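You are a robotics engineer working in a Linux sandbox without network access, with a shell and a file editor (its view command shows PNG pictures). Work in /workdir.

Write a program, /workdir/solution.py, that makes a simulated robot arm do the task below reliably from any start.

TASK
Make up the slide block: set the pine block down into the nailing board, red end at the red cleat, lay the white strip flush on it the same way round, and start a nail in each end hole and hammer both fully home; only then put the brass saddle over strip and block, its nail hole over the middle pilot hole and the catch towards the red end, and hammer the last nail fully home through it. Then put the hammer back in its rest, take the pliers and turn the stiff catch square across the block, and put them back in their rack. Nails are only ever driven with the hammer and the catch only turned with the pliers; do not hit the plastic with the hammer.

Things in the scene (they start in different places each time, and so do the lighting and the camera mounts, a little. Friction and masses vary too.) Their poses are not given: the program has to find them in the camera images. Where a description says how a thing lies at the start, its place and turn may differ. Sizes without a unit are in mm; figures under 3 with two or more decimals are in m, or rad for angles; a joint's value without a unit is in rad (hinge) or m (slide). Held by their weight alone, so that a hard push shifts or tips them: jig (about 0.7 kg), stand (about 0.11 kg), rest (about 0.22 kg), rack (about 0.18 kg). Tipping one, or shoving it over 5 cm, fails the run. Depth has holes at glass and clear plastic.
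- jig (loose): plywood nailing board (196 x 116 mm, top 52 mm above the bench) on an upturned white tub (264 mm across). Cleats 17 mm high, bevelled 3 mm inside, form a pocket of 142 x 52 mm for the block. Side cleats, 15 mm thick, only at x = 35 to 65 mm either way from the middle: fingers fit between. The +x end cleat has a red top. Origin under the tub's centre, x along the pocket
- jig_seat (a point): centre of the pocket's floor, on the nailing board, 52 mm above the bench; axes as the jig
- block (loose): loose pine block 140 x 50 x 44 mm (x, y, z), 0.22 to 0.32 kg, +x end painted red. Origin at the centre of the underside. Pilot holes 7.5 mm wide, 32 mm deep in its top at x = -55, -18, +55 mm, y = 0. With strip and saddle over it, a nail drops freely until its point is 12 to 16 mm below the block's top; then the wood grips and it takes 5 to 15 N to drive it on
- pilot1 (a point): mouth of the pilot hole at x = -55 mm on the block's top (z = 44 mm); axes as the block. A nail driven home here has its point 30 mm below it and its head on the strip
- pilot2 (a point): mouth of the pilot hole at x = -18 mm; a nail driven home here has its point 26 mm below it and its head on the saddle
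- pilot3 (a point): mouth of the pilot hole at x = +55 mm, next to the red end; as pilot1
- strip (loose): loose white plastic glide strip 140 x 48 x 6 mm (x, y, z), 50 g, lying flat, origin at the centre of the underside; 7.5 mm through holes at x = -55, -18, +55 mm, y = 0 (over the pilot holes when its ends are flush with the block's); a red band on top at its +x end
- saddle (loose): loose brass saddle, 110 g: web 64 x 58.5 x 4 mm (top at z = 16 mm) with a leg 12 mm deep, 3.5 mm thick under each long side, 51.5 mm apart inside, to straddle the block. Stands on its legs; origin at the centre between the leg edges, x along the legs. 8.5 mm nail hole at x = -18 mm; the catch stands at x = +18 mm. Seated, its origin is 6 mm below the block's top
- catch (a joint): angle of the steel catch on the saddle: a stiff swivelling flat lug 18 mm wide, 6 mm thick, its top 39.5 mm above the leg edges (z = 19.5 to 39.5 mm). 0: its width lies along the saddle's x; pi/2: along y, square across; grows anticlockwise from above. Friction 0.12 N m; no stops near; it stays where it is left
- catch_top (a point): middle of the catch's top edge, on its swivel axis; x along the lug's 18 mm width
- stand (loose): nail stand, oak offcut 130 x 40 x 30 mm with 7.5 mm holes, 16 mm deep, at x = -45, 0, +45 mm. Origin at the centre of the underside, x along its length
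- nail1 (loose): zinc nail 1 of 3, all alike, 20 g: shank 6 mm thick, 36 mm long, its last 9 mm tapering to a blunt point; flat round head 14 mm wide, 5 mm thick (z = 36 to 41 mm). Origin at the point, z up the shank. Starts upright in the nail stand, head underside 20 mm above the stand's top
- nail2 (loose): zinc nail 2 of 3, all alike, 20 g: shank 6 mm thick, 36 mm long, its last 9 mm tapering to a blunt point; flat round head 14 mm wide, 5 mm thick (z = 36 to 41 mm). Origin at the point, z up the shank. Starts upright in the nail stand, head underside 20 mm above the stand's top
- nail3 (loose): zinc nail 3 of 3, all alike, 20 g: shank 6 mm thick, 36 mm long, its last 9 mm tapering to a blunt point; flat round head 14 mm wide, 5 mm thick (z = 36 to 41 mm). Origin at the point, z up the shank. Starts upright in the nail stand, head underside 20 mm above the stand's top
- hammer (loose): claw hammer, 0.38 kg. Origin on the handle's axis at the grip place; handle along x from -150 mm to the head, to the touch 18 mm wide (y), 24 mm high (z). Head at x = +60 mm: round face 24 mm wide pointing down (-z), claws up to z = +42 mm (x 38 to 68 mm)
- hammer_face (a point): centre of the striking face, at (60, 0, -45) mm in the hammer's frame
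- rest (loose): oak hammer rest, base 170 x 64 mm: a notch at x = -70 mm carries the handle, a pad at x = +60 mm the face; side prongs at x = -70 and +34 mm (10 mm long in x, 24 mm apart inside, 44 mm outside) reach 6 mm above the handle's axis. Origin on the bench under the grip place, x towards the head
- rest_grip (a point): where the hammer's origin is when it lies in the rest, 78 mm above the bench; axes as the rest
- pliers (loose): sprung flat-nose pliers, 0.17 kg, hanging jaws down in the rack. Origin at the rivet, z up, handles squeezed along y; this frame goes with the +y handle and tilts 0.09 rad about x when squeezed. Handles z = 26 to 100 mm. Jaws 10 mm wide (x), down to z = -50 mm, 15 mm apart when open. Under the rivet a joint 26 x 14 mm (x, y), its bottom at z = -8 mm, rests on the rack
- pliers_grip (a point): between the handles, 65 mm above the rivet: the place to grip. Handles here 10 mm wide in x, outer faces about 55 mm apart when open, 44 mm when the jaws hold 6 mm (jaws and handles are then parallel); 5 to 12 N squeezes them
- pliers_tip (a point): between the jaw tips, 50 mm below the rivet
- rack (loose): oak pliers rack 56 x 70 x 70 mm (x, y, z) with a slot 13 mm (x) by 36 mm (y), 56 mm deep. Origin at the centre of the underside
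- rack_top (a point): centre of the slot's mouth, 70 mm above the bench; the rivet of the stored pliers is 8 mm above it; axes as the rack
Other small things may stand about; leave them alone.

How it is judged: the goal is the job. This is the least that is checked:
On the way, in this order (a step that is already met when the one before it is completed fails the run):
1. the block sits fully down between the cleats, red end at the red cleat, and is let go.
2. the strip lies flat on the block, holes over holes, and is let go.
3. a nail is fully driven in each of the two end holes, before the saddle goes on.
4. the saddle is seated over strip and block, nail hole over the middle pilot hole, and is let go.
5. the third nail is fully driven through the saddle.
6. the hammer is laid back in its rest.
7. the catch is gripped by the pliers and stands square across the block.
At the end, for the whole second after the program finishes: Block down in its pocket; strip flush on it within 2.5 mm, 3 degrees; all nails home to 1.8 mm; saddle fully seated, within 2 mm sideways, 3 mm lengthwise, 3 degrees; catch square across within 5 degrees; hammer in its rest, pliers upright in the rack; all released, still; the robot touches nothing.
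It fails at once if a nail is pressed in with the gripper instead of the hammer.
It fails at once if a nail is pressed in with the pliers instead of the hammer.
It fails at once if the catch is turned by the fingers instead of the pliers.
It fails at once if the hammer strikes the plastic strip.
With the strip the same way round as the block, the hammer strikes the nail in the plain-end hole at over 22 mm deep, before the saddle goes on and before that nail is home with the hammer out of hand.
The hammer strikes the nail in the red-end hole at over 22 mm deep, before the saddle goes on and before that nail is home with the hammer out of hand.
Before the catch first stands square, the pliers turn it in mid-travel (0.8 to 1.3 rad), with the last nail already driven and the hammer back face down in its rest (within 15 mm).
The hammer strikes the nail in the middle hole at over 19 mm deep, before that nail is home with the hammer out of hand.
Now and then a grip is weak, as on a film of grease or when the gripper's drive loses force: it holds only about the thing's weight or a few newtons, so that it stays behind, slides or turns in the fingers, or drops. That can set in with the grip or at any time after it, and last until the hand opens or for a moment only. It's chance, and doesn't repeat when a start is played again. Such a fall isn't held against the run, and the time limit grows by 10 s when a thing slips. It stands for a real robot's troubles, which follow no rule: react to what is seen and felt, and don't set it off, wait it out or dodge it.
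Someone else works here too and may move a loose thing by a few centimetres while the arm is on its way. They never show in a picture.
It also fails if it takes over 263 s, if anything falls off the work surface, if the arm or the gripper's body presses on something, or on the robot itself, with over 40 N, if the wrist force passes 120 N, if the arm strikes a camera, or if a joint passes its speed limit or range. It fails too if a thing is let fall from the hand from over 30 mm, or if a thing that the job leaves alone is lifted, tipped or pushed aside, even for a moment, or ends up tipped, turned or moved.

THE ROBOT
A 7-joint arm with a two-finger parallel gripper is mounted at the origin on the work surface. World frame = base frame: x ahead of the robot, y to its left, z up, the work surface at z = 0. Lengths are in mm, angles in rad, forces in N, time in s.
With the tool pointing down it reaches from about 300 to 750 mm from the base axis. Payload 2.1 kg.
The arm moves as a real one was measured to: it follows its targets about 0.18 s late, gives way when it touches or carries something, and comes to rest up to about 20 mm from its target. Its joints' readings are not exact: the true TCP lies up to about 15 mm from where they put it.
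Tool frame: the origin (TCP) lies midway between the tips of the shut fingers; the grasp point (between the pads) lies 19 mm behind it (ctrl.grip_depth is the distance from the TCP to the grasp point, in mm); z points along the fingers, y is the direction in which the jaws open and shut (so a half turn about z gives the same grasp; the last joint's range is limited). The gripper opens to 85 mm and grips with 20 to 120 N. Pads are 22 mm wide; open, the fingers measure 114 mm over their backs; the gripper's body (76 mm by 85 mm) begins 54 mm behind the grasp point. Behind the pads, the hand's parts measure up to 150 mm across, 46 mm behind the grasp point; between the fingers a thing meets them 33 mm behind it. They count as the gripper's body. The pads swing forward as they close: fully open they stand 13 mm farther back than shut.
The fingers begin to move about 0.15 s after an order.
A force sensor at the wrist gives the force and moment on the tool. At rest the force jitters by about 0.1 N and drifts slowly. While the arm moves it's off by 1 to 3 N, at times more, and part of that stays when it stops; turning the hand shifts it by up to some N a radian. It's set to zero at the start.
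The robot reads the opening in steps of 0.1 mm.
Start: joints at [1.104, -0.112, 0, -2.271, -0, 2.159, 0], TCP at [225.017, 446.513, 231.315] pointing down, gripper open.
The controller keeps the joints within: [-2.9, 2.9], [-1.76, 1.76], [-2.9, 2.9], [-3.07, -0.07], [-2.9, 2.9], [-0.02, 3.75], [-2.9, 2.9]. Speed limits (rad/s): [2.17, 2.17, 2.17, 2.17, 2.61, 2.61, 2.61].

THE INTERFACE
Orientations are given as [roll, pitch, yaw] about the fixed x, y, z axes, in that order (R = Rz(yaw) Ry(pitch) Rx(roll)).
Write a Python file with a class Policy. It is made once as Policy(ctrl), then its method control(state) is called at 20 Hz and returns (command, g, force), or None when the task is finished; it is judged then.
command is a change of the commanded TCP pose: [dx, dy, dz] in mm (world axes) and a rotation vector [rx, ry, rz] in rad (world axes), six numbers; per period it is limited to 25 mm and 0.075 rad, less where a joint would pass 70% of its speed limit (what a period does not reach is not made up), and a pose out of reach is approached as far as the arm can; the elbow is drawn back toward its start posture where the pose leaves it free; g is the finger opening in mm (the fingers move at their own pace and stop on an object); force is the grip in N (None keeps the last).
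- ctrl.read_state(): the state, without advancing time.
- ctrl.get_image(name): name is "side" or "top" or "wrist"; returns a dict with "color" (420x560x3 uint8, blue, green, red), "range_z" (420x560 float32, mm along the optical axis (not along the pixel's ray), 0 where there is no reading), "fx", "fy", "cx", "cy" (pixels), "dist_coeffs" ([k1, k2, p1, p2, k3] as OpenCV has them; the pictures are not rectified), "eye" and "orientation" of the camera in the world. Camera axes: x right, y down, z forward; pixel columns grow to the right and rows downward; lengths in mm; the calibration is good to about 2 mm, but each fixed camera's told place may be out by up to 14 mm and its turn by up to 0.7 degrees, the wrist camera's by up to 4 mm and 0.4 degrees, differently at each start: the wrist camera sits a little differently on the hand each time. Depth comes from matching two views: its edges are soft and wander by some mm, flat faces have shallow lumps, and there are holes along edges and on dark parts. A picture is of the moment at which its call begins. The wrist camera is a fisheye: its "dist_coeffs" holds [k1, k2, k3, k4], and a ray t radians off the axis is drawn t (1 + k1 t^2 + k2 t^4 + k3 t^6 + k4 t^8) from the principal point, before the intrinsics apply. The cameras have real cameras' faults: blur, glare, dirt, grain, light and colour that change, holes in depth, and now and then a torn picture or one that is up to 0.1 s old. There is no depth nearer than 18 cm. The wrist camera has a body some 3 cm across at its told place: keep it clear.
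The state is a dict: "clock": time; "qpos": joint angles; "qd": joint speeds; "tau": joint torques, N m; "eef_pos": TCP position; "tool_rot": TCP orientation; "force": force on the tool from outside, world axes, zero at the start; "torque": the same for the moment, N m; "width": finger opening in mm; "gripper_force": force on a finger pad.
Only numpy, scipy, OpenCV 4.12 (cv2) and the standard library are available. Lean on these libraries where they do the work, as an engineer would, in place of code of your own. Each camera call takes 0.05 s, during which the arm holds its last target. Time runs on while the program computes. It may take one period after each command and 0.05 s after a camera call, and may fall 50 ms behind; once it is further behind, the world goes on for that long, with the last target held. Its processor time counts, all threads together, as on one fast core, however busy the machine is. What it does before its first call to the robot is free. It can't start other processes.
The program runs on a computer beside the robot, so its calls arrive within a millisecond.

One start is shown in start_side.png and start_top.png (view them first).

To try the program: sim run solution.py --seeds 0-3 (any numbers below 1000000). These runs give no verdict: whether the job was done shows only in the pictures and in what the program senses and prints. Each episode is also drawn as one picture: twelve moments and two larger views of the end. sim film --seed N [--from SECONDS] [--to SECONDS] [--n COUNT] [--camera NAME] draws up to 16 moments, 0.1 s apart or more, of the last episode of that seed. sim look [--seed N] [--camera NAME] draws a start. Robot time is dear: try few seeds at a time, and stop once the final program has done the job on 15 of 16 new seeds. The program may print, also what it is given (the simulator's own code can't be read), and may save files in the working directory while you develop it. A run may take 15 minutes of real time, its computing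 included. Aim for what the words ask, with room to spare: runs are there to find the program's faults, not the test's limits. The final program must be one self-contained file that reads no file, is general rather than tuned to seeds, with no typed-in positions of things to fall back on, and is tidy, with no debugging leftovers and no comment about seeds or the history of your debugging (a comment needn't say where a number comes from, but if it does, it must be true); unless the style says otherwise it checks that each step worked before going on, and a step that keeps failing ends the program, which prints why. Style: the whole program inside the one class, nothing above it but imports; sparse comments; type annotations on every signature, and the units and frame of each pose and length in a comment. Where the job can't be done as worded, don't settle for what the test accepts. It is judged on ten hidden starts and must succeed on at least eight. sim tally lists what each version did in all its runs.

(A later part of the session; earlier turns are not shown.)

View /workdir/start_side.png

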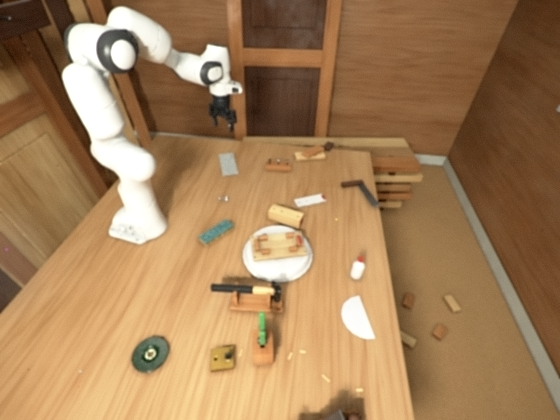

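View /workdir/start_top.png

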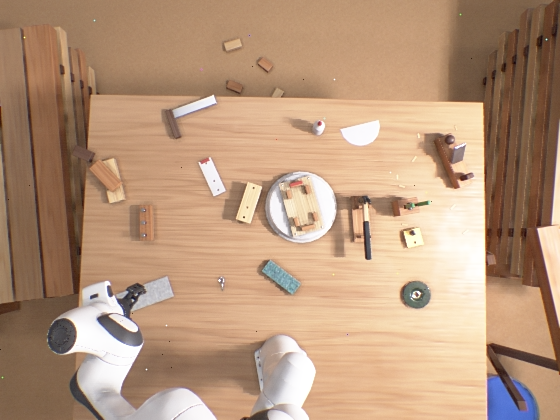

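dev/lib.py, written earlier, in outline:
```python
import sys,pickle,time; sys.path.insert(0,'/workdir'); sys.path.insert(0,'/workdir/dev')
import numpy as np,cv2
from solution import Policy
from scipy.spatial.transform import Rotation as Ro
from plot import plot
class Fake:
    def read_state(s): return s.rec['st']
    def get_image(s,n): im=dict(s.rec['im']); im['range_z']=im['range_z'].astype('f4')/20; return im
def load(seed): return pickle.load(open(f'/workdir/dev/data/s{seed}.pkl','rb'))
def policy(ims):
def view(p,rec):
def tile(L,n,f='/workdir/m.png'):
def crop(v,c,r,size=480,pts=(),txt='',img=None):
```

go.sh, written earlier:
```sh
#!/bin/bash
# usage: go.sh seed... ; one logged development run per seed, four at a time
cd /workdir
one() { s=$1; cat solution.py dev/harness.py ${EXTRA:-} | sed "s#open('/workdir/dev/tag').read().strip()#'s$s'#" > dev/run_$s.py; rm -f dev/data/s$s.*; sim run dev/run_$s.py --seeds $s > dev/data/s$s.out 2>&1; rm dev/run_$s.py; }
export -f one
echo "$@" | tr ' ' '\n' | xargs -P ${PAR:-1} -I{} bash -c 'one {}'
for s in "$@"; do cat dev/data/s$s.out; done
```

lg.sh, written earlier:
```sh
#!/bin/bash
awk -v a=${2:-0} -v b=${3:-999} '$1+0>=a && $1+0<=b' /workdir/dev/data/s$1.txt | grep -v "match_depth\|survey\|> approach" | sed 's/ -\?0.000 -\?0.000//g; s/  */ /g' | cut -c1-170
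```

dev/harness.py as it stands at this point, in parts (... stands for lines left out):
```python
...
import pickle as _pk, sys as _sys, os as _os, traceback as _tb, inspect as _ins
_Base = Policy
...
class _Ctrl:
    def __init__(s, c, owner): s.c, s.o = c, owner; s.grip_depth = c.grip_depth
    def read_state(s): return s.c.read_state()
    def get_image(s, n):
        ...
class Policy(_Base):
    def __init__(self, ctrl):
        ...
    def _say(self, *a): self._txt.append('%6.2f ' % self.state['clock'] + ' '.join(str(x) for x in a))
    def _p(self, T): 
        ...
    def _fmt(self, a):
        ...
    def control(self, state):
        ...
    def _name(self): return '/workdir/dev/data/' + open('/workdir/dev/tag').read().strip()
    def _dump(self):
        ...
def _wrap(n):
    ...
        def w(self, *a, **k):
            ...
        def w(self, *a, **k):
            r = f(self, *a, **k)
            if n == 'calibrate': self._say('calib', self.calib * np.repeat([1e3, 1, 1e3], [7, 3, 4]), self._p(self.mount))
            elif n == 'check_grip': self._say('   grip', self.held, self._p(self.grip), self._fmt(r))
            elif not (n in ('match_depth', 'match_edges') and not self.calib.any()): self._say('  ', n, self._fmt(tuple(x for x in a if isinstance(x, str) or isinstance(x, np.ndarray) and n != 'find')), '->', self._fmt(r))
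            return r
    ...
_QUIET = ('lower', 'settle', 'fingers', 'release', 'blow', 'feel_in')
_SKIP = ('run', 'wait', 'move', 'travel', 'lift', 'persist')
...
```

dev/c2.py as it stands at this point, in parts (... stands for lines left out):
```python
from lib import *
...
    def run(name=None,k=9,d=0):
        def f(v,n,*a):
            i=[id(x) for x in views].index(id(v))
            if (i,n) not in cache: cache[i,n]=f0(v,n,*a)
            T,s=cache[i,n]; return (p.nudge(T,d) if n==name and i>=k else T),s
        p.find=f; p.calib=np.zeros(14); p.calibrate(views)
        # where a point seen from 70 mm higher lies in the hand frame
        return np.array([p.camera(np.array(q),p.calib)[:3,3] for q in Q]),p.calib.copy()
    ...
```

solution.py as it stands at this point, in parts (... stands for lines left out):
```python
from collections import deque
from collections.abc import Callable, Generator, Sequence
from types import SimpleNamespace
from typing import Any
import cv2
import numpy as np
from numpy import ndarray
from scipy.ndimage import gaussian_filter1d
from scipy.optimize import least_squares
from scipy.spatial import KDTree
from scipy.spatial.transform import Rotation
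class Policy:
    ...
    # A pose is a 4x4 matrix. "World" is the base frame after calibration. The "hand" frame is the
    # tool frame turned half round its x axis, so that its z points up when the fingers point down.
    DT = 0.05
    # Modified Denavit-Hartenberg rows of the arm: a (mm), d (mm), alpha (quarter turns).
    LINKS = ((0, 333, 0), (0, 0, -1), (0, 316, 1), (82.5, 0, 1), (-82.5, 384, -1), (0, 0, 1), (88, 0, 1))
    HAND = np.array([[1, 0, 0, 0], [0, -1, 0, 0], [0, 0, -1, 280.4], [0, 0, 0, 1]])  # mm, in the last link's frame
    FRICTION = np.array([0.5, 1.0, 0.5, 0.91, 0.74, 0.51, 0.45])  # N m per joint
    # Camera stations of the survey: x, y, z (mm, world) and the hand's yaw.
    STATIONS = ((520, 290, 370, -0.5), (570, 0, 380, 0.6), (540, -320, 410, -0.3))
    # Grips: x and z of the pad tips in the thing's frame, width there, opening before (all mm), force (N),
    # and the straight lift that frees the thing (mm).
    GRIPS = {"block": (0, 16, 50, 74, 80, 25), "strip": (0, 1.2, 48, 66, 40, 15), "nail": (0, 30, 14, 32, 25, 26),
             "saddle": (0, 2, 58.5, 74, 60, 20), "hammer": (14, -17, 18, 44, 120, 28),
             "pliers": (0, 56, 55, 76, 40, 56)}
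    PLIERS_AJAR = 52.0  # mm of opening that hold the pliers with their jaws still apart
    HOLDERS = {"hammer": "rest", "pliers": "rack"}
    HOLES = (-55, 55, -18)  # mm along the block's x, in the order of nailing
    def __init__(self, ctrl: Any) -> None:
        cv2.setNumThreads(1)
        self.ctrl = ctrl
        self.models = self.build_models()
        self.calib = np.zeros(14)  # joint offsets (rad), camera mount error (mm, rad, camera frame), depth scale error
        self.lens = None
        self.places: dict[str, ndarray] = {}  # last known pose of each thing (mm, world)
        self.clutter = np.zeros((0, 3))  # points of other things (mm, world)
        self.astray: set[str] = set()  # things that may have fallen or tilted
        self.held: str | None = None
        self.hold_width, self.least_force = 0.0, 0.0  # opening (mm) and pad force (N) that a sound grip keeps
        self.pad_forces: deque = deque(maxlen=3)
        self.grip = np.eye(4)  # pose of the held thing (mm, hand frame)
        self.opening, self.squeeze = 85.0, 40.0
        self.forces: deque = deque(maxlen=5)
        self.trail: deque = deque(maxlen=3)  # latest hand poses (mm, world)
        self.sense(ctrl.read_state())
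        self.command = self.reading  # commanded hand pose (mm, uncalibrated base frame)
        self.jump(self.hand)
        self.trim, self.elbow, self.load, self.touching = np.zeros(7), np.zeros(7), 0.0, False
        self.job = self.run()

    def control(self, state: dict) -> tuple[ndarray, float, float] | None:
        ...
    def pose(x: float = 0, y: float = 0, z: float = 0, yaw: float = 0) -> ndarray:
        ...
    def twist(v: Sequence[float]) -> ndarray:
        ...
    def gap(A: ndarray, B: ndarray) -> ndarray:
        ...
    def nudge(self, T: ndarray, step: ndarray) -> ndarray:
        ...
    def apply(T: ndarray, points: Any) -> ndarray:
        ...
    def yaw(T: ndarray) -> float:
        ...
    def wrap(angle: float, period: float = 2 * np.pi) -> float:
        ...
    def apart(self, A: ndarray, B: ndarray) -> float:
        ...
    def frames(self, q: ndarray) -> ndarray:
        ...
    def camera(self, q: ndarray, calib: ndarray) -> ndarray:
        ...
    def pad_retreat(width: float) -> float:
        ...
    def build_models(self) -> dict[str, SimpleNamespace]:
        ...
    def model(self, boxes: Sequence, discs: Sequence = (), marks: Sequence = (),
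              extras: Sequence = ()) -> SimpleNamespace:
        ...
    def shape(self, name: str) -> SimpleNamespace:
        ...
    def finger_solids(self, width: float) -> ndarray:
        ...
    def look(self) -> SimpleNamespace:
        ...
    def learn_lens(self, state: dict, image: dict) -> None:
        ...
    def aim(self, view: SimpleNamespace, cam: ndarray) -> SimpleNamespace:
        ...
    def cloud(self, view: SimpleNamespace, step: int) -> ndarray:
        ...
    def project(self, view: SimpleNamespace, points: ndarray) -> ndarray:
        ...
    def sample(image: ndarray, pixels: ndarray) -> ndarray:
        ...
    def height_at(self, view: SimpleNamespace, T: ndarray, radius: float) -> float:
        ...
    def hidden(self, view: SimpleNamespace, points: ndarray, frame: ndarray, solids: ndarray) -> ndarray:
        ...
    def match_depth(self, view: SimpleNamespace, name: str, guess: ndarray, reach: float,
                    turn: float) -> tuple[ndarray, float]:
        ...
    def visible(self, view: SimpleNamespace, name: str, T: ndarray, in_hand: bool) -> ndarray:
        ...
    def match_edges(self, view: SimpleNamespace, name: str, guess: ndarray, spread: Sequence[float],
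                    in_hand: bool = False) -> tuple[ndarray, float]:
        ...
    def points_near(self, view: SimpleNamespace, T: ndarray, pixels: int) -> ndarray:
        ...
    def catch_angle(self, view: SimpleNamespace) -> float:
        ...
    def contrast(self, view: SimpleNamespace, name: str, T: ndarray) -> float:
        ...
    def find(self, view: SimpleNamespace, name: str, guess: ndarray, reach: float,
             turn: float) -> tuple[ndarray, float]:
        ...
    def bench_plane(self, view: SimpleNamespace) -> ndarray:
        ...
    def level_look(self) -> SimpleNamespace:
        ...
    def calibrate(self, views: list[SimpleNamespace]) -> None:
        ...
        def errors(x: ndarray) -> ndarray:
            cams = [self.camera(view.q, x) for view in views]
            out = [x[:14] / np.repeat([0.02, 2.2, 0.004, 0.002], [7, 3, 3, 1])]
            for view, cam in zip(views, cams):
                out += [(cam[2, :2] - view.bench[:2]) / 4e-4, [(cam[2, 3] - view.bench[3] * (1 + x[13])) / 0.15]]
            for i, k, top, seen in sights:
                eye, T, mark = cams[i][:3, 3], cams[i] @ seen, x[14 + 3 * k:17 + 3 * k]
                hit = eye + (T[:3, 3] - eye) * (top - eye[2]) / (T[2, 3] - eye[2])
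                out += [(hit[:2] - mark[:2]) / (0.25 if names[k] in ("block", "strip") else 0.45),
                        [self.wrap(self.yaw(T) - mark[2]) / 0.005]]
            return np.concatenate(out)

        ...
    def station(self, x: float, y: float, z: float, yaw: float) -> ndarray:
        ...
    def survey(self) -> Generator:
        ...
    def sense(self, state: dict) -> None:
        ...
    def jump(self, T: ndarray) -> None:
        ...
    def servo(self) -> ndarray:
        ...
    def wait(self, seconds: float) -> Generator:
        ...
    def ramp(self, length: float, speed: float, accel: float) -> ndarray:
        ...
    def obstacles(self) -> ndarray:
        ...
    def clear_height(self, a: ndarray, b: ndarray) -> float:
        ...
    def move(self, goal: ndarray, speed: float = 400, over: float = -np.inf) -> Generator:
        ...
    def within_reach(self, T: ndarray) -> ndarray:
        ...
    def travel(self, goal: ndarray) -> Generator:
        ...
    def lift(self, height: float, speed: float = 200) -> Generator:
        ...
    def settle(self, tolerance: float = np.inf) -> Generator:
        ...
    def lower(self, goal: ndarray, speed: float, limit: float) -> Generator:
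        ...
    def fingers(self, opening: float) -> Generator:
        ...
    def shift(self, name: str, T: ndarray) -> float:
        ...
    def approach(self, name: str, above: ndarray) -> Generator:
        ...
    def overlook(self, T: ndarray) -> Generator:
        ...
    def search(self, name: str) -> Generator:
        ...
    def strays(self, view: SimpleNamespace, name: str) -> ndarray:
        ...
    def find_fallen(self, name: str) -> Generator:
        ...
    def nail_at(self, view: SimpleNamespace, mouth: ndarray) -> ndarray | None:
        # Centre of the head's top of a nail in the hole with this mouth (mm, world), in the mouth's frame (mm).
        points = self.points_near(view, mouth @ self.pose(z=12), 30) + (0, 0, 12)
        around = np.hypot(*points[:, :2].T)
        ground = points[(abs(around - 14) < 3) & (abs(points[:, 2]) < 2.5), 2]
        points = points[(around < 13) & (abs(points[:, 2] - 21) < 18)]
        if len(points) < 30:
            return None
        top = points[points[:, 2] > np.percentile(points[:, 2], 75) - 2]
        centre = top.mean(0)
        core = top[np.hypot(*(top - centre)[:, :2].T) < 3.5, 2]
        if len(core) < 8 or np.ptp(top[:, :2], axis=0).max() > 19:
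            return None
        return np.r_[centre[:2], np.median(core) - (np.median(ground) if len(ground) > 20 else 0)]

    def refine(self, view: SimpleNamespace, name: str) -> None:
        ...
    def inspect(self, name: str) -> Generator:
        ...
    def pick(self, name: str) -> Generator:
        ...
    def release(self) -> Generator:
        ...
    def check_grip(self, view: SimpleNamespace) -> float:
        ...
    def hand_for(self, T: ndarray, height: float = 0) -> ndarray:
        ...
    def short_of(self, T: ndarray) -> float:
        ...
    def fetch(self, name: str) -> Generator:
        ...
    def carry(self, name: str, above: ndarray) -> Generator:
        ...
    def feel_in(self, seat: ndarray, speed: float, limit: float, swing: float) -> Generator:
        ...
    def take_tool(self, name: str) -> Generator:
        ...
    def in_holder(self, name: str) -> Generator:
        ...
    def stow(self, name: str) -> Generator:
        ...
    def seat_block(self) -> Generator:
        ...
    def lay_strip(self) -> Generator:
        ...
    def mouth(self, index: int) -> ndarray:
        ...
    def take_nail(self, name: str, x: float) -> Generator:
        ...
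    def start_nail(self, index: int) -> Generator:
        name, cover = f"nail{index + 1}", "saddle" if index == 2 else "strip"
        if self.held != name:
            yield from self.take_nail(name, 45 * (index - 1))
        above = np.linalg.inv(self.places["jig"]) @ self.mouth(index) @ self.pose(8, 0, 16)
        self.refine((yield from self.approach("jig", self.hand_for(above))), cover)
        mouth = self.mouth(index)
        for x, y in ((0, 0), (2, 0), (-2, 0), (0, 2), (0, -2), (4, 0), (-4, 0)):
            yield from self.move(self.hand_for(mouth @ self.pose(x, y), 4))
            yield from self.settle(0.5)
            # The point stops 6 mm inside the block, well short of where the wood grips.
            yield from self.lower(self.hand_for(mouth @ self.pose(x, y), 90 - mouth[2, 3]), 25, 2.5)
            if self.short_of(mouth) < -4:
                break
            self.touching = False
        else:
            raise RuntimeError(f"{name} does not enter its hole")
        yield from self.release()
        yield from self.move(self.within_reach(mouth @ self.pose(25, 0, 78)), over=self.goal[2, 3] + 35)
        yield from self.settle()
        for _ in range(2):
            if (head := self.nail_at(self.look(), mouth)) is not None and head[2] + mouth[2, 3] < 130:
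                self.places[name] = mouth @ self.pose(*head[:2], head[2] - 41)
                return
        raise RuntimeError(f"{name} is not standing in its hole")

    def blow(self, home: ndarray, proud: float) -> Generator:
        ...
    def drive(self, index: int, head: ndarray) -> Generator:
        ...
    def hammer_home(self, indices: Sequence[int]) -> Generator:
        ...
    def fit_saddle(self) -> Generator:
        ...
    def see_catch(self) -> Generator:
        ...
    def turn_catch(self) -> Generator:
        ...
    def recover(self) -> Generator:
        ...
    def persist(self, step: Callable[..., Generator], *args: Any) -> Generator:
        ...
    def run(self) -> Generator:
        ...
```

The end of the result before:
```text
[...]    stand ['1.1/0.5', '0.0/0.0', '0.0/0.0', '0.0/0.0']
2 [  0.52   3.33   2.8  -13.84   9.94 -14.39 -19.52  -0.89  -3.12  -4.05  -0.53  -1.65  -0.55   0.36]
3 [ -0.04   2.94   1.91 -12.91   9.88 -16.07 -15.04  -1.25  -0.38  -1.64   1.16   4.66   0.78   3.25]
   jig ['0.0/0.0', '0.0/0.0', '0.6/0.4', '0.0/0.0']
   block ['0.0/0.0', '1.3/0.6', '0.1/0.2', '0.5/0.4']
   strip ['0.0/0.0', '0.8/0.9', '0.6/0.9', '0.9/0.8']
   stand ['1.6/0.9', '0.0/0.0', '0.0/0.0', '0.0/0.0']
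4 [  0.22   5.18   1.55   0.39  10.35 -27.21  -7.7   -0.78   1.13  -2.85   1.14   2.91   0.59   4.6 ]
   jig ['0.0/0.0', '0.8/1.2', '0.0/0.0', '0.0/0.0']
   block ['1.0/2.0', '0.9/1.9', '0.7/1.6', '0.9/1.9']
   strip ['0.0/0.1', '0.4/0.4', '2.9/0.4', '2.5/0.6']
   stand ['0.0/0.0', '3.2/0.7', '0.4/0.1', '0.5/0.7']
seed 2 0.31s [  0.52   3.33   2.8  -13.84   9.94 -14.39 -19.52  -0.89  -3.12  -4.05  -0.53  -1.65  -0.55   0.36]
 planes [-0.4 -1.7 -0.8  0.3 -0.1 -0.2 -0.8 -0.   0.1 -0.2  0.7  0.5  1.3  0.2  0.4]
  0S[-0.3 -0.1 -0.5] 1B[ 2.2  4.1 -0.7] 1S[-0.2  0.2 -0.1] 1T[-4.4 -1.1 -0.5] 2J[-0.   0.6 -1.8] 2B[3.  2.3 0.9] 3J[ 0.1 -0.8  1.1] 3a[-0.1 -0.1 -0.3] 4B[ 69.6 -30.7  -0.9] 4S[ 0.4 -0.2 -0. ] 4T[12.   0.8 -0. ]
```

```bash
cd /workdir && cat > dev/c3.py <<'E'
from lib import *
import solution
from scipy.optimize import least_squares as LS
F,X=[],[]
for seed in sys.argv[1:]:
    log,ims=load(seed); p=policy(ims); views=[]
    for r in ims[:5]:
        view(p,r); views.append(p.level_look())
    cap={}
    def ls(f,x,**k):
        r=LS(f,x,**k); cap['f'],cap['x'],cap['c']=f,r.x,r.cost; return r
    solution.least_squares=ls; p.calibrate(views); F.append(cap['f']); X.append(cap['x']); print(seed,'cost',cap['c'])
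n=len(X[0])-7
def E(z): return np.concatenate([z[:7]/0.02]+[f(np.r_[z[:7],z[7+i*n:7+(i+1)*n]])[7:] for i,f in enumerate(F)])
z=np.r_[np.mean(X,0)[:7],np.ravel([x[7:] for x in X])]
r=LS(E,z,x_scale='jac',loss='cauchy',f_scale=2,max_nfev=40); C=np.linalg.pinv(r.jac.T@r.jac)
print('shared',r.cost,r.x[:7]*1e3,np.sqrt(np.diag(C))[:7]*1e3)
for i in range(len(F)): print(r.x[7+i*n:14+i*n]*np.repeat([1,1e3],[3,4]))
E
python3 dev/c3.py 0 1 2 3 4
```

```text
0 cost 22.152501011910918
1 cost 13.02992096731537
2 cost 55.3577942741154
3 cost 10.828600232785886
4 cost 14.202183021442828
shared 379.720240604148 [  0.12   3.82   2.07  -8.64  10.05 -19.36 -13.46] [19.85  1.46  0.53  6.26  0.3   4.91  3.38]
[-2.7  -2.5  -2.23  0.67  6.96  1.27 -1.05]
[ 1.97 -2.21 -0.55  1.12  3.25  0.09 -0.88]
[-0.89 -3.12 -4.05 -0.53 -1.65 -0.55  0.36]
[-1.25 -0.38 -1.64  1.16  4.66  0.78  3.25]
[-0.78  1.13 -2.85  1.14  2.91  0.59  3.36]
```

```bash
cd /workdir && python3 - <<'E'
s=open('dev/c3.py').read()
s=s.replace("r=LS(E,z,x_scale='jac',loss='cauchy',f_scale=2,max_nfev=40);","""sc=np.r_[[.01]*7,np.tile(np.r_[[2]*3,[.004]*4,np.tile([5,5,.01],5)],len(F))]
for it in range(12):
    w=1/np.sqrt(1+E(z)**2/4); r=LS(lambda z:E(z)*w,z,x_scale=sc,max_nfev=3); z=r.x
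print([round(2*np.log1p(f(np.r_[z[:7],z[7+i*n:7+(i+1)*n]])**2/4).sum(),1) for i,f in enumerate(F)])
if 1:""")
open('dev/c3.py','w').write(s)
E
python3 dev/c3.py 0 1 2 3 4
```

```text
0 cost 22.152501011910918
1 cost 13.02992096731537
2 cost 55.3577942741154
3 cost 10.828600232785886
4 cost 14.202183021442828
[np.float64(22.5), np.float64(14.1), np.float64(44.9), np.float64(11.0), np.float64(16.3)]
shared 59.81168709906843 [ -1.57   3.43   1.95 -10.75  10.03 -17.67 -14.55] [19.26  0.48  0.41  1.76  0.23  1.41  1.97]
[-2.55 -2.6  -1.9   0.65  6.64  2.37 -0.56]
[ 1.85 -1.91 -2.22  1.05  2.81  1.65 -1.31]
[-1.   -3.42 -3.45 -0.83 -0.26 -5.23  1.59]
[-1.18 -0.44 -1.19  1.24  4.63  0.56  3.53]
[-0.53  1.3  -4.97  1.3   1.93  4.1   1.46]
```

```bash
cd /workdir && python3 - <<'E'
s=open('solution.py').read()
s=s.replace("""    # Camera stations of""","""    OFFSETS = np.array([0, 3.4, 2.0, -10.8, 10.0, -17.7, -14.5]) / 1e3  # rad, measured errors of the joint readings
    # Camera stations of""")
s=s.replace("self.calib = np.zeros(14)  # joint offsets (rad), camera mount error (mm, rad, camera frame), depth scale error",
"# Joint offsets (rad), camera mount error (mm, rad, camera frame), depth scale error.\n        self.calib = np.r_[self.OFFSETS, np.zeros(7)]")
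s=s.replace("out = [x[:14] / np.repeat([0.02, 2.2, 0.004, 0.002], [7, 3, 3, 1])]","out = [(x[:7] - self.OFFSETS) / 0.002, x[7:14] / np.repeat([2.4, 0.004, 0.002], [3, 3, 1])]")
open('solution.py','w').write(s)
s=open('dev/harness.py').read()
s=s.replace("not self.calib.any()","not self.calib[7:].any()")
open('dev/harness.py','w').write(s)
E
sed -i 's/p.calib=np.zeros(14)/p.calib=np.r_[p.OFFSETS,np.zeros(7)]/' dev/c2.py; python3 dev/c2.py 0 1 4
cat > dev/gr.py <<'E'
import pickle,sys,numpy as np
for seed in sys.argv[1:]:
    log=pickle.load(open(f'/workdir/dev/data/s{seed}.log.pkl','rb'))
    t=np.array([l[0]['clock'] for l in log]); f=np.array([l[0]['gripper_force'] for l in log]); w=np.array([l[0]['width'] for l in log]); o=np.array([l[3] for l in log])
    on=np.r_[0,(o==0)|(o==52),0].astype(int); a=np.where(np.diff(on)==1)[0]; b=np.where(np.diff(on)==-1)[0]
    out=[]
    for i,j in zip(a,b):
        if j-i<10: continue
        F=f[i+6:j]; top=F.max(); low=np.where(F<0.7*top)[0]
        out.append('%.0f(w%.0f %.0fN %.1fs)'%(t[i],w[i+7],top,t[j-1]-t[i]))
        if len(low) and top>10: out[-1]+='\n   WEAK at +%.2f: '%(t[i+6+low[0]]-t[i])+str(np.round(F[max(low[0]-2,0):low[0]+14],0))+' n=%d\n'%len(low)
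    print(seed,' '.join(out))
E
python3 dev/gr.py 0 1 2 3 4
```

```text
0 [  0.01   3.29   2.17 -11.17   9.99 -17.36 -14.41  -2.57  -2.58  -1.93   0.68   6.68   2.19  -0.68]
   jig ['0.0/0.0', '0.1/0.1', '0.0/0.0', '0.0/0.0']
   block ['0.0/0.0', '0.0/0.1', '0.7/0.3', '0.7/0.2']
   strip ['0.1/0.3', '0.4/0.6', '0.2/0.2', '0.4/0.2']
   stand ['0.5/0.2', '0.6/0.1', '0.4/0.1', '0.1/0.1']
1 [ -0.01   3.76   1.75 -10.4   10.16 -17.71 -14.31   1.76  -1.92  -2.44   1.06   2.91   1.11  -0.88]
   jig ['0.0/0.0', '0.0/0.0', '0.0/0.1', '0.2/0.0']
   block ['0.0/0.0', '0.2/0.3', '0.3/0.4', '0.1/0.2']
   strip ['0.0/0.0', '0.3/0.1', '0.1/0.2', '0.2/0.4']
   stand ['0.3/0.5', '0.0/0.0', '0.0/0.0', '0.0/0.0']
4 [  0.01   3.54   1.4  -10.45  10.25 -17.97 -13.94  -0.58   1.29  -4.98   1.22   2.06   3.47   1.66]
   jig ['0.0/0.0', '0.2/0.1', '0.0/0.0', '0.0/0.0']
   block ['0.6/0.5', '0.3/0.4', '0.2/0.3', '0.2/0.4']
   strip ['0.0/0.0', '0.1/0.2', '0.1/0.2', '0.1/0.2']
   stand ['0.0/0.0', '0.1/0.1', '0.1/0.1', '0.0/0.1']
0 13(w49 83N 5.4s) 25(w46 41N 7.1s)
   WEAK at +6.60: [41. 41. 12.  3.  2.  2.  3.  3.  3.  3.  4.  4.] n=10
 37(w12 24N 5.8s) 48(w12 24N 5.7s) 59(w16 126N 21.5s) 86(w57 64N 1.2s)
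   WEAK at +1.05: [64. 64. 23. 11.  9.  1.] n=4
 94(w57 66N 22.3s) 122(w12 24N 6.1s) 134(w16 124N 15.4s) 155(w52 6N 6.7s) 162(w39 61N 12.4s)
   WEAK at +4.10: [61. 61.  7.  5.  5.  5.  5.  5.  5.  5.  5.  5.  5.  5.  5.  5.] n=163

1 13(w49 84N 4.8s) 23(w46 43N 9.7s)
2 14(w48 84N 5.8s) 28(w48 84N 3.5s) 38(w49 83N 1.5s) 45(w49 83N 1.0s)
   WEAK at +0.40: [83. 64. 25. 22. 21. 21. 21. 21. 21. 21. 21. 21. 21. 21.] n=12
 50(w49 85N 5.1s)
3 13(w49 83N 4.8s) 24(w46 41N 6.8s) 36(w12 24N 5.4s) 47(w12 24N 5.8s) 58(w16 118N 9.1s) 73(w57 64N 9.2s)
   WEAK at +1.30: [64. 64. 32. 21. 20. 20. 19. 19. 19. 19. 19. 19. 19. 19. 19. 19.] n=102
 89(w57 65N 8.5s) 103(w57 65N 7.2s) 117(w57 65N 6.9s) 130(w57 65N 7.1s)
4 14(w49 84N 5.5s) 24(w46 41N 5.0s) 35(w12 24N 5.1s) 45(w12 25N 5.5s)
```

```bash
cd /workdir && python3 - <<'E'
s=open('solution.py').read()
s=s.replace("            if self.short_of(mouth) < -4:\n","            if (self.hand @ self.grip)[2, 3] < 93:\n")
s=s.replace("""        if len(core) < 8 or np.ptp(top[:, :2], axis=0).max() > 19:""","""        if len(core) < 8 or np.ptp(top[:, :2], axis=0).max() > 19 or np.hypot(*centre[:2]) > 6:""")
s=s.replace("is not None and head[2] + mouth[2, 3] < 130:","is not None and 7 < head[2] < 130 - mouth[2, 3]:")
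open('solution.py','w').write(s)
E
PAR=4 bash dev/go.sh 1 2 5 8; python3 dev/gr.py 1 2 5 8
```

```text
seed 1: ran (179.16 s, 0.71 s of it while the program computed)
  peaks (forces smoothed over 0.04 s; joint_speed as a share of its limit): {'wrist_N': 25.11, 'joint_speed': 0.62}
  printed:
    turn_catch, try 1: the catch is not square
    turn_catch, try 2: the pliers will not go down
    turn_catch, try 3: the pliers will not go down
    turn_catch, try 4: the pliers will not go down
    turn_catch, try 5: the pliers will not go down
    Stopped: turn_catch keeps failing: the pliers will not go down
seed 1 drawn, picture: /workdir/pics/film_17_1.png
1 run
seed 2: ran (171.42 s, 0.82 s of it while the program computed)
  peaks (forces smoothed over 0.04 s; joint_speed as a share of its limit): {'wrist_N': 32.85, 'joint_speed': 0.53}; upsets: ['block was moved 19 mm at 8.7 s']
  printed:
    stow, try 1: the pliers does not sit in the rack
seed 2 drawn, picture: /workdir/pics/film_14_2.png
1 run
seed 5: ran (184.66 s, 0.76 s of it while the program computed)
  peaks (forces smoothed over 0.04 s; joint_speed as a share of its limit): {'wrist_N': 24.43, 'joint_speed': 0.64}
  printed:
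    start_nail, try 1: the grip on the nail2 is weak
    hammer_home, try 1: the hammer has turned in the fingers
seed 5 drawn, picture: /workdir/pics/film_16_5.png
1 run
seed 8: ran (158.32 s, 0.77 s of it while the program computed)
  peaks (forces smoothed over 0.04 s; joint_speed as a share of its limit): {'wrist_N': 32.73, 'joint_speed': 0.53}; upsets: ['block was moved 16 mm at 8.9 s']
seed 8 drawn, picture: /workdir/pics/film_15_8.png
1 run
1 14(w49 84N 6.1s) 25(w46 42N 6.2s) 37(w12 24N 6.0s) 48(w12 24N 6.0s) 59(w16 125N 21.5s) 87(w57 64N 6.9s) 99(w12 24N 6.2s) 111(w16 128N 19.1s)
   WEAK at +0.45: [118. 118.  59.  50.  49.  48.  48.  46. 121. 121. 121. 121. 121. 121.
 121. 121.] n=6
 136(w52 6N 7.3s) 143(w40 62N 34.3s)
   WEAK at +4.25: [62. 62.  7.  5.  5.  5.  5.  5.  5.  5.  5.  5.  5.  5.  5.  5.] n=595

2 14(w49 83N 4.9s) 25(w46 41N 6.7s) 38(w12 24N 5.6s) 49(w12 24N 5.6s) 59(w16 128N 23.2s) 88(w57 64N 6.4s) 100(w12 24N 6.0s) 111(w16 128N 20.4s) 138(w52 6N 6.8s) 145(w40 61N 12.9s)
   WEAK at +4.10: [61. 61.  7.  5.  5.  5.  5.  5.  5.  5.  5.  5.  5.  5.  5.  5.] n=172
 163(w52 6N 4.8s)
5 14(w49 83N 5.6s) 26(w46 42N 7.2s) 38(w12 24N 6.0s)
   WEAK at +2.10: [24. 24.  6.  2.  2. 24. 24. 24. 24. 24. 24. 24. 24. 24. 24. 24.] n=3
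 50(w12 24N 1.0s)
   WEAK at +0.45: [24. 21.  7.  7.  7.  7.  7.  7.  7.  7.  7.  7.  7.  7.  7.] n=13
 55(w12 24N 7.1s) 67(w16 127N 23.8s) 95(w16 118N 9.3s) 110(w57 64N 6.9s) 123(w12 24N 6.6s)
   WEAK at +5.50: [24. 21.  3.  1. 24. 24. 24. 24. 24. 24. 24. 24. 24. 24. 24. 24.] n=2
 135(w16 125N 21.6s) 162(w52 6N 6.9s) 170(w40 61N 11.3s)
   WEAK at +2.75: [61. 61.  7.  5.  5.  5.  5.  5.  5.  5.  5.  5.  5.  5.  5.  5.] n=168

8 14(w49 83N 4.8s) 25(w46 42N 6.7s) 38(w12 24N 5.6s) 49(w12 24N 5.6s) 60(w16 126N 21.6s) 87(w57 64N 7.5s) 100(w12 24N 5.9s) 112(w16 125N 17.7s) 135(w52 6N 6.6s) 142(w40 62N 12.7s)
   WEAK at +4.00: [61. 61.  7.  5.  5.  5.  5.  5.  5.  5.  5.  5.  5.  5.  5.  5.] n=169
```

```bash
cd /workdir && F='height_at\|match_edges (jig\|match_edges (stand\|match_edges (rest\|match_edges (hammer\|settle ()\|find (\|> in_holder\|> take_tool'; echo S1; bash dev/lg.sh 1 133 162 | grep -v "$F"; echo S2;  bash dev/lg.sh 2 135 175 | grep -v "match_edges (jig\|settle ()"; echo S5; bash dev/lg.sh 5 66 104 | grep -v "$F"
```

```bash
cd /workdir && for s in 1 2 5 8; do echo S$s; grep "catch_angle\|nail_at (\[[-0-9. ]* 10[26].00" dev/data/s$s.txt | sed 's/(\[.*\]) //' | tr -s ' ' | tr '\n' ';'; echo; done; grep -n "turn_catch" dev/data/s1.txt | grep look | head -14
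```

```text
S1
134.08 #50 look turn_catch/take_tool/in_holder/approach
134.08 match_edges (rack [506.81 -395.51 0.00 | -0.033]) -> ([507.31 -396.19 0.00 | -0.005] 0.875)
134.08 > pick (pliers)
135.38 lower ([507.31 -396.19 130.03 | -0.005] 110 8) -> False z 130.65 err [ 0.11 -0.31 0.62] [ 0.11 -0.38 -0.86] F [-0.76 -0.32 0.47] w 76.0 0.0
135.43 settle (1) -> None z 130.51 err [-0.03 -0.27 0.48] [ 0.29 -0.14 -0.96] F [-0.9 -0.48 0.54] w 76.0 0.0
136.03 fingers (52.00) -> None z 132.37 err [ 1.13 -0.72 2.34] [-2.2 -4.82 -0.68] F [-0.91 0.03 4.13] w 52.1 5.8
136.88 #51 look turn_catch/take_tool/pick
136.88 grip pliers [-1.40 0.00 -54.36 | 0.000 0.005 0.000] 0
136.88 > see_catch ()
139.83 #52 look turn_catch/see_catch/approach
139.83 match_edges (saddle [645.23 22.24 90.00 | 0.297]) -> ([647.47 23.34 90.00 | 0.299] 0.571)
139.83 #53 look turn_catch/see_catch/refine
139.83 match_edges (saddle [645.23 22.24 90.00 | 0.297]) -> ([645.60 22.68 90.00 | 0.300] 0.607)
139.83 #54 look turn_catch/see_catch/refine
139.83 match_edges (saddle [645.23 22.24 90.00 | 0.297]) -> ([645.86 22.94 90.00 | 0.298] 0.607)
139.83 #55 look turn_catch/see_catch
139.83 #56 look turn_catch/see_catch
139.83 catch_angle () -> 0.419
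139.83 catch_angle () -> 0.506
139.83 catch_angle () -> 0.314
141.78 settle (0.7) -> None z 237.88 err [-0.19 -0.41 -0.49] [ 0.03 0.85 -1.14] F [ 0.01 0.18 -1.37] w 52.1 5.0
141.78 #57 look turn_catch
142.98 lower ([663.78 28.86 218.36 | -0.000 -0.005 0.718] 30 2) -> False z 218.16 err [-0.31 -0.39 -0.2 ] [-0.16 0.96 -0.75] F [ 0.03 -0.1 -1.17] w 52.1 5.0
143.68 fingers (0) -> None z 219.29 err [ 0.36 -0.64 0.92] [-0.88 -1.53 -1.34] F [ 0.35 -0.05 -1.5 ] w 39.6 61.2
143.68 #58 look turn_catch
147.33 settle (0.6) -> None z 219.03 err [ 0.81 -0.33 0.67] [-0.09 -2.67 0.2 ] F [2.52 0.61 2.48] w 39.6 61.6
147.33 #59 look turn_catch
147.78 fingers (52.00) -> None z 216.82 err [-1.77 -0.21 -1.55] [-0.63 6.71 1.22] F [ 0.66 0.41 -1.34] w 52.0 5.0
148.43 > see_catch ()
151.08 #60 look turn_catch/see_catch/approach
151.08 match_edges (saddle [645.73 22.81 90.00 | 0.299]) -> ([646.59 22.66 90.00 | 0.311] 0.679)
151.08 #61 look turn_catch/see_catch/refine
151.08 match_edges (saddle [645.73 22.81 90.00 | 0.299]) -> ([646.50 22.60 90.00 | 0.310] 0.643)
151.08 #62 look turn_catch/see_catch
151.08 #63 look turn_catch/see_catch
151.08 catch_angle () -> 1.71
151.08 catch_angle () -> 1.47
151.08 catch_angle () -> 1.71
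151.08 !! turn_catch the catch is not square
151.08 > recover ()
151.88 > stow (pliers)
154.63 #64 look recover/stow/approach
154.63 match_edges (rack [507.31 -395.72 0.00 | 0.016]) -> ([504.74 -396.45 -0.00 | 0.008] 0.864)
154.63 grip pliers [-1.40 0.00 -54.36 | 0.000 0.005 0.000] 0
155.98 settle (0.7) -> None z 179.37 err [0.16 0.01 0. ] [-0.24 -0.66 1.83] F [-0.77 0.09 -0.93] w 52.0 5.0
156.33 lower ([505.87 -396.45 129.36 | 0.000 -0.005 0.008] 45 4) -> True z 174.59 err [-0.86 0.11 0. ] [0.45 1.09 1.33] F [-0.93 1.41 3.46] w 52.0 5.8
159.33 !! feel_in the pliers will not go down
159.33 !! stow the pliers will not go down
159.33 !! recover the pliers will not go down
159.33 > recover ()
159.93 > stow (pliers)
160.68 #65 look recover/stow/approach
160.68 match_edges (rack [506.74 -395.00 -0.00 | 0.013]) -> ([503.68 -396.34 -0.00 | 0.006] 0.778)
160.68 grip pliers [-1.40 0.00 -54.36 | 0.000 0.005 0.000] 0
S2
135.83 #52 look turn_catch/take_tool/in_holder/approach
135.83 match_edges (rack [482.34 -418.39 0.00 | -0.088]) -> ([481.74 -418.29 0.00 | -0.101] 0.812)
135.83 find (rack) -> ([481.74 -418.29 0.00 | -0.101] 1)
135.83 height_at ([481.74 -418.29 87.00 | -0.101]) -> 90.95
135.83 > pick (pliers)
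137.13 lower ([481.74 -418.29 130.03 | -0.101] 110 8) -> False z 130.71 err [-0.05 -0.48 0.68] [-1.03 0.05 0.72] F [-0.33 0.24 0.1 ] w 76.0 0.0
137.28 settle (1) -> None z 130.42 err [-0.18 -0.23 0.39] [ 0.09 -0.11 0.07] F [-0.24 0.16 -0.32] w 76.0 0.0
137.88 fingers (52.00) -> None z 132.82 err [ 1.15 -1. 2.79] [-3.35 -4.99 0.31] F [-0.31 0.29 5.44] w 52.1 5.9
138.73 #53 look turn_catch/take_tool/pick
138.73 grip pliers [-1.53 0.00 -54.81 | 0.000 0.005 0.000] 0
138.73 > see_catch ()
141.48 #54 look turn_catch/see_catch/approach
141.48 find (jig) -> ([496.19 -23.87 -0.00 | -0.239] 0.987)
141.48 match_edges (saddle [495.91 -23.87 90.00 | -0.208]) -> ([496.53 -24.22 90.00 | -0.226] 0.714)
141.48 #55 look turn_catch/see_catch/refine
141.48 match_edges (saddle [495.91 -23.87 90.00 | -0.208]) -> ([496.51 -24.26 90.00 | -0.224] 0.714)
141.48 #56 look turn_catch/see_catch
141.48 #57 look turn_catch/see_catch
141.48 catch_angle () -> 0.524
141.48 catch_angle () -> 0.524
141.48 catch_angle () -> 0.524
143.08 settle (0.7) -> None z 238.19 err [-0.14 -0.26 -0.63] [ 0.42 0.48 -3.69] F [-0.25 -0.36 -1.87] w 52.1 5.0
143.08 #58 look turn_catch
144.28 lower ([515.25 -27.89 218.82 | -0.000 -0.005 0.298] 30 2) -> False z 218.60 err [-0.33 -0.23 -0.23] [-0.04 1.11 0.83] F [-0.07 0.35 -1.86] w 52.1 5.0
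144.98 fingers (0) -> None z 219.85 err [ 0.55 -0.65 1.03] [-0.67 -1.98 0.65] F [ 0.01 -0.2 -0.51] w 39.6 60.6
144.98 #59 look turn_catch
148.48 settle (0.6) -> None z 219.53 err [ 0.77 -0.47 0.71] [ 0.14 -2.57 -1.05] F [ 1.5 -0.26 1.76] w 39.6 60.8
148.48 #60 look turn_catch
148.93 fingers (52.00) -> None z 216.52 err [-1.26 0.12 -2.3 ] [ 0.64 5.95 -0.06] F [ 0.11 0.22 -1.68] w 52.0 5.0
149.58 > see_catch ()
152.08 #61 look turn_catch/see_catch/approach
152.08 find (jig) -> ([495.92 -24.16 -0.00 | -0.240] 0.995)
152.08 match_edges (saddle [496.52 -24.24 90.00 | -0.225]) -> ([496.02 -23.75 90.00 | -0.210] 0.75)
152.08 #62 look turn_catch/see_catch/refine
152.08 match_edges (saddle [496.52 -24.24 90.00 | -0.225]) -> ([496.06 -23.79 90.00 | -0.210] 0.75)
152.08 #63 look turn_catch/see_catch
152.08 #64 look turn_catch/see_catch
152.08 catch_angle () -> 1.64
152.08 catch_angle () -> 1.59
152.08 catch_angle () -> 1.5
152.08 > stow (pliers)
152.08 > take_tool (pliers)
154.88 #65 look stow/approach
154.88 match_edges (rack [483.74 -418.29 0.00 | -0.084]) -> ([482.17 -418.59 -0.00 | -0.095] 0.909)
154.88 find (rack) -> ([482.17 -418.59 -0.00 | -0.095] 1)
154.88 grip pliers [-1.53 0.00 -54.81 | 0.000 0.005 0.000] 0
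156.23 settle (0.7) -> None z 179.78 err [ 0.06 -0.08 -0.04] [-0.49 -0.34 0.49] F [-0.22 -0.37 -1.44] w 52.0 5.0
157.58 lower ([483.41 -418.71 129.82 | 0.000 -0.005 -0.095] 45 4) -> True z 133.15 err [ 0.28 -0.5 0. ] [-1.4 -1.44 -0.21] F [-0.17 0.21 2.76] w 52.0 5.5
157.58 feel_in ([482.17 -418.59 78.00 | -0.095] 45 4 3) -> None z 133.15 err [ 0.28 -0.5 0. ] [-1.4 -1.44 -0.21] F [-0.17 0.21 2.76] w 52.0 5.5
157.88 release () -> None z 133.04 err [ 0.16 0.01 -0.11] [ 0.42 -1.02 0.13] F [ 0.02 -0.38 0.05] w 71.3 0.0
158.58 > in_holder (pliers)
159.48 #66 look stow/in_holder/approach
159.48 match_edges (rack [484.17 -418.59 -0.00 | -0.106]) -> ([482.70 -418.25 -0.00 | -0.092] 1)
159.48 find (rack) -> ([482.70 -418.25 -0.00 | -0.092] 1)
159.48 height_at ([482.70 -418.25 87.00 | -0.092]) -> nan
159.48 !! stow the pliers does not sit in the rack
159.48 > recover ()
159.93 fingers (85) -> None z 199.86 err [-0.78 -0.6 -0.14] [ 0.2 -0.18 -1.5 ] F [-0.26 -0.31 0.09] w 85.0 0.0
160.53 > stow (pliers)
160.53 > take_tool (pliers)
160.53 > in_holder (pliers)
161.33 #67 look stow/take_tool/in_holder/approach
161.33 match_edges (rack [482.70 -418.25 -0.00 | -0.087]) -> ([482.23 -418.26 -0.00 | -0.088] 1)
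161.33 find (rack) -> ([482.23 -418.26 -0.00 | -0.088] 1)
161.33 height_at ([482.23 -418.26 87.00 | -0.088]) -> 88.52
161.33 > pick (pliers)
162.63 lower ([482.23 -418.26 130.03 | -0.088] 110 8) -> False z 131.02 err [ 0.06 -0.13 0.99] [-1.05 -0.45 0.05] F [-0.13 -0. -0.06] w 76.0 0.0
162.68 settle (1) -> None z 130.92 err [ 0.05 -0.11 0.89] [-0.94 -0.34 0.08] F [-0.35 -0.05 -0.08] w 76.0 0.0
163.28 fingers (52.00) -> None z 132.45 err [ 1.08 -0.81 2.42] [-3.34 -3.39 0.26] F [-0.55 0.58 4.65] w 52.1 5.8
164.13 #68 look stow/take_tool/pick
164.13 grip pliers [-1.34 0.00 -54.44 | 0.000 0.004 0.000] 0
164.93 #69 look stow/approach
164.93 match_edges (rack [482.23 -418.86 -0.00 | -0.085]) -> ([482.23 -418.58 0.00 | -0.098] 0.909)
164.93 find (rack) -> ([482.23 -418.58 0.00 | -0.098] 1)
164.93 grip pliers [-1.34 0.00 -54.44 | 0.000 0.004 0.000] 0
166.33 settle (0.7) -> None z 179.31 err [ 0.32 0.57 -0.14] [ 0.34 -0.12 0.82] F [-0.21 -0.12 -1.68] w 52.1 5.0
167.83 lower ([483.37 -418.69 129.45 | -0.000 -0.004 -0.098] 45 4) -> True z 132.67 err [ 0.78 -0.29 0. ] [-1.96 -1.75 0.4 ] F [-0.31 0.36 2.64] w 52.1 5.5
167.83 feel_in ([482.23 -418.58 78.00 | -0.098] 45 4 3) -> None z 132.67 err [ 0.78 -0.29 0. ] [-1.96 -1.75 0.4 ] F [-0.31 0.36 2.64] w 52.1 5.5
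168.13 release () -> None z 132.50 err [-0.02 -0.11 -0.18] [-0.42 -0.02 -0.23] F [-0.2 -0.25 0.26] w 71.3 0.0
168.83 > in_holder (pliers)
169.93 #70 look stow/in_holder/approach
169.93 match_edges (rack [482.23 -418.58 0.00 | -0.042]) -> ([482.45 -418.17 0.00 | -0.062] 0.875)
169.93 find (rack) -> ([482.45 -418.17 0.00 | -0.062] 1)
169.93 height_at ([482.45 -418.17 87.00 | -0.062]) -> 88.49
S5
 67.05 lower ([413.65 -223.22 61.21 | -0.045] 110 8) -> False z 62.63 err [-0.56 -0.74 1.42] [-1.53 -1.04 -0.31] F [ 0.25 -0.22 0.26] w 44.0 0.0
 67.10 settle (1) -> None z 62.38 err [-0.54 -0.67 1.17] [-1.44 -1.01 -0.21] F [-0.02 -0.16 -0.09] w 44.0 0.0
 67.70 fingers (0) -> None z 61.55 err [-0.35 -0.59 0.34] [-0.05 -0.42 -0.39] F [-0.65 0.14 2.16] w 16.1 117.9
 68.35 #29 look hammer_home/take_tool/pick
 68.35 grip hammer [-13.74 0.65 16.90 | 0.000 -0.003 -0.001] 0.956
 71.50 #30 look hammer_home/approach
 71.50 grip hammer [-14.07 0.60 17.93 | -0.000 -0.014 -0.001] 1.66
 71.50 nail_at ([620.54 -30.45 102.00 | -0.134]) -> [-0.3 2.24 14.76]
 71.50 nail_at ([729.56 -45.13 102.00 | -0.134]) -> [ 1.22 4.1 12.86]
 71.50 > drive (0 [-0.3 2.24 14.76])
 73.00 settle (1.2) -> None z 149.22 err [-0.02 -0.24 -0.41] [-0.03 0.84 0.34] F [ 0.23 -0.24 -3.78] w 16.1 117.3
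 73.40 lower ([574.69 -23.73 137.63 | 0.000 0.014 -0.133] 25 2) -> True z 145.87 err [-0.06 0.07 0. ] [ 0.91 -1.76 -1.08] F [ 0.22 -0.34 -1.86] w 16.1 117.3
 74.50 blow ([561.08 -21.31 152.00 | -0.134] 11.98) -> 2.71 z 137.84 err [ 1.12 -1.37 0.07] [-0.12 -5.44 -3.41] F [ 0.57 0. -2.89] w 16.1 117.3
 75.60 blow ([561.08 -21.31 152.00 | -0.134] 2.71) -> -0.221 z 135.75 err [0.23 0.29 0.08] [-0.31 -5.96 -0.28] F [ 0.83 0.2 -2.03] w 16.1 117.7
 76.60 blow ([561.08 -21.31 152.00 | -0.134] -0.221) -> -1.04 z 133.56 err [-0.54 0.11 0.04] [-0.42 -3.14 0.11] F [-3.03 -0.19 6.34] w 16.1 119.6
 77.70 blow ([561.08 -21.31 152.00 | -0.134] -1.04) -> -2.48 z 132.36 err [-0.43 0.12 0.03] [-0.08 -2.5 0.35] F [-2.09 -0.14 5.05] w 16.1 120.5
 78.80 blow ([561.08 -21.31 152.00 | -0.134] -2.48) -> -3.65 z 131.09 err [-0.81 0.11 0.01] [ 0. -0.86 0.02] F [-2.95 -0.48 5.71] w 16.1 121.5
 79.30 > drive (1 [ 1.22 4.1 12.86])
 81.20 settle (1.2) -> None z 148.07 err [0.08 0.21 0.35] [ 0.04 -0.39 0.41] F [ 0.43 -0.26 -3.45] w 16.1 120.5
 81.70 lower ([684.58 -37.60 135.72 | 0.000 0.014 -0.133] 25 2) -> True z 140.97 err [0.21 0.15 0. ] [ 0.09 -0.09 0.34] F [-0.53 0.11 -0.24] w 16.1 120.9
 82.80 blow ([670.97 -35.18 152.00 | -0.134] 7.11) -> -0.411 z 134.04 err [ 0.01 -1.48 0.04] [-1.23 -2.68 -1.82] F [ 0.44 -0.3 -2.69] w 16.1 120.6
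 83.90 blow ([670.97 -35.18 152.00 | -0.134] -0.411) -> -3.65 z 131.93 err [-0.25 -0.35 0.05] [-0.32 -3.43 -0.49] F [-0.86 -0.03 1.98] w 16.1 121.4
 85.65 #31 look hammer_home/approach
 85.65 grip hammer [-14.50 0.67 17.80 | -0.000 -0.119 -0.001] 5.69
 85.65 !! hammer_home the hammer has turned in the fingers
 85.65 > recover ()
 86.30 > stow (hammer)
 89.00 #32 look recover/stow/approach
 89.00 grip hammer [-14.23 0.84 18.07 | -0.000 -0.114 -0.001] 0.68
 90.50 settle (0.7) -> None z 82.50 err [ 0.48 -0.05 0.07] [ 0.35 -1.6 -0.63] F [ 0.13 -0.2 -3.94] w 16.1 120.9
 91.20 lower ([410.43 -224.81 55.43 | 0.001 0.114 -0.047] 45 4) -> True z 61.48 err [-0.22 -0.04 0. ] [ 0.01 0.4 -0.57] F [-5.31 0.42 6.88] w 16.1 122.3
 91.20 feel_in ([398.40 -223.42 78.00 | -0.048] 45 4 3) -> None z 61.48 err [-0.22 -0.04 0. ] [ 0.01 0.4 -0.57] F [-5.31 0.42 6.88] w 16.1 122.3
 91.55 release () -> None z 61.83 err [ 0.38 -0.44 0.35] [-0.99 -1.22 -0.26] F [ 0.53 -0.11 0.2 ] w 39.9 0.0
 93.10 #33 look recover/stow/in_holder/approach
 93.10 > hammer_home ((0 1))
 93.65 #34 look hammer_home/take_tool/in_holder/approach
 93.65 > pick (hammer)
 95.15 lower ([411.65 -224.61 61.21 | -0.050] 110 8) -> False z 62.28 err [ 0.11 -0.17 1.07] [-0.82 -1.27 -0.61] F [ 0.35 -0.09 0.08] w 44.0 0.0
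 95.20 settle (1) -> None z 62.17 err [ 0.08 -0.16 0.96] [-0.76 -1.13 -0.44] F [ 0.21 -0.21 0.11] w 44.0 0.0
 95.80 fingers (0) -> None z 61.57 err [-0.08 -0.13 0.36] [-0.05 -0.27 -0.68] F [-0.37 0.34 1.33] w 16.1 118.0
 96.45 #35 look hammer_home/take_tool/pick
 96.45 grip hammer [-13.69 0.55 16.10 | -0.000 -0.014 -0.001] 1.42
 99.60 #36 look hammer_home/approach
 99.60 grip hammer [-14.23 0.46 16.66 | -0.000 -0.027 -0.001] 1.42
 99.60 nail_at ([620.54 -30.45 102.00 | -0.134]) -> [ 1.46 -0.56 4.68]
 99.60 nail_at ([729.56 -45.13 102.00 | -0.134]) -> [1.34 0.5 4.6 ]
 99.60 > stow (hammer)
102.55 #37 look stow/approach
102.55 grip hammer [-14.24 0.74 17.61 | -0.000 -0.009 -0.001] 1.92
```

```text
S1
 43.98 nail_at -> [-1.21 3.15 14.39]; 55.58 nail_at -> [-0.51 4.33 12.96]; 63.63 nail_at -> [-0.32 1.96 14.47]; 63.63 nail_at -> [-0.46 3.73 13.35]; 75.63 nail_at -> [ 1.51 -1.1 5. ]; 75.63 nail_at -> [ 1.17 -0.15 4.56];107.13 nail_at -> [0.05 2.54 9.9 ];115.08 nail_at -> [ 0.11 2.28 10.07];124.48 nail_at -> [ 0.84 -0.38 5.11];139.83 catch_angle () -> 0.419;139.83 catch_angle () -> 0.506;139.83 catch_angle () -> 0.314;151.08 catch_angle () -> 1.71;151.08 catch_angle () -> 1.47;151.08 catch_angle () -> 1.71;
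S2
 44.72 nail_at -> [-0.15 3.68 14.59]; 55.82 nail_at -> [-0.25 4.04 14.71]; 62.97 nail_at -> [ 0.32 1.94 14.8 ]; 62.97 nail_at -> [-0.64 3.85 14.76]; 77.47 nail_at -> [ 0.44 -0.31 4.78]; 77.47 nail_at -> [0.54 2. 4.73];107.88 nail_at -> [-1.13 3.56 9.96];115.08 nail_at -> [-0.54 2.8 10.17];126.98 nail_at -> [0.18 0.42 5.09];141.48 catch_angle () -> 0.524;141.48 catch_angle () -> 0.524;141.48 catch_angle () -> 0.524;152.08 catch_angle () -> 1.64;152.08 catch_angle () -> 1.59;152.08 catch_angle () -> 1.5;
S5
 45.95 nail_at -> [-0.82 2.78 14.41]; 63.45 nail_at -> [ 1.3 4.34 12.87]; 71.50 nail_at -> [-0.3 2.24 14.76]; 71.50 nail_at -> [ 1.22 4.1 12.86]; 99.60 nail_at -> [ 1.46 -0.56 4.68]; 99.60 nail_at -> [1.34 0.5 4.6 ];131.05 nail_at -> [-0.54 1.86 9.38];139.25 nail_at -> [-0.52 1.49 9.37];151.55 nail_at -> [-0.15 -0.89 4.73];166.25 catch_angle () -> 0.506;166.25 catch_angle () -> 0.454;166.25 catch_angle () -> 0.454;176.00 catch_angle () -> 1.57;176.00 catch_angle () -> 1.57;176.00 catch_angle () -> 1.59;
S8
 44.97 nail_at -> [-0.09 3.76 14.72]; 55.92 nail_at -> [-1.41 4.4 13.75]; 64.27 nail_at -> [ 0.34 2.33 14.85]; 64.27 nail_at -> [-0.77 4. 13.94]; 76.22 nail_at -> [ 0.94 -0.89 5.09]; 76.22 nail_at -> [0.97 0.92 4.84];107.82 nail_at -> [ 1.49 2.9 10.3 ];115.82 nail_at -> [ 2.18 2.51 10.37];124.17 nail_at -> [ 1.26 -0.62 5.11];139.02 catch_angle () -> 0.611;139.02 catch_angle () -> 0.593;139.02 catch_angle () -> 0.559;149.62 catch_angle () -> 1.43;149.62 catch_angle () -> 1.54;149.62 catch_angle () -> 1.47;
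433:134.08 #50 look turn_catch/take_tool/in_holder/approach
442:136.88 #51 look turn_catch/take_tool/pick
447:139.83 #52 look turn_catch/see_catch/approach
452:139.83 #53 look turn_catch/see_catch/refine
454:139.83 #54 look turn_catch/see_catch/refine
456:139.83 #55 look turn_catch/see_catch
457:139.83 #56 look turn_catch/see_catch
462:141.78 #57 look turn_catch
465:143.68 #58 look turn_catch
467:147.33 #59 look turn_catch
472:151.08 #60 look turn_catch/see_catch/approach
477:151.08 #61 look turn_catch/see_catch/refine
479:151.08 #62 look turn_catch/see_catch
480:151.08 #63 look turn_catch/see_catch
```

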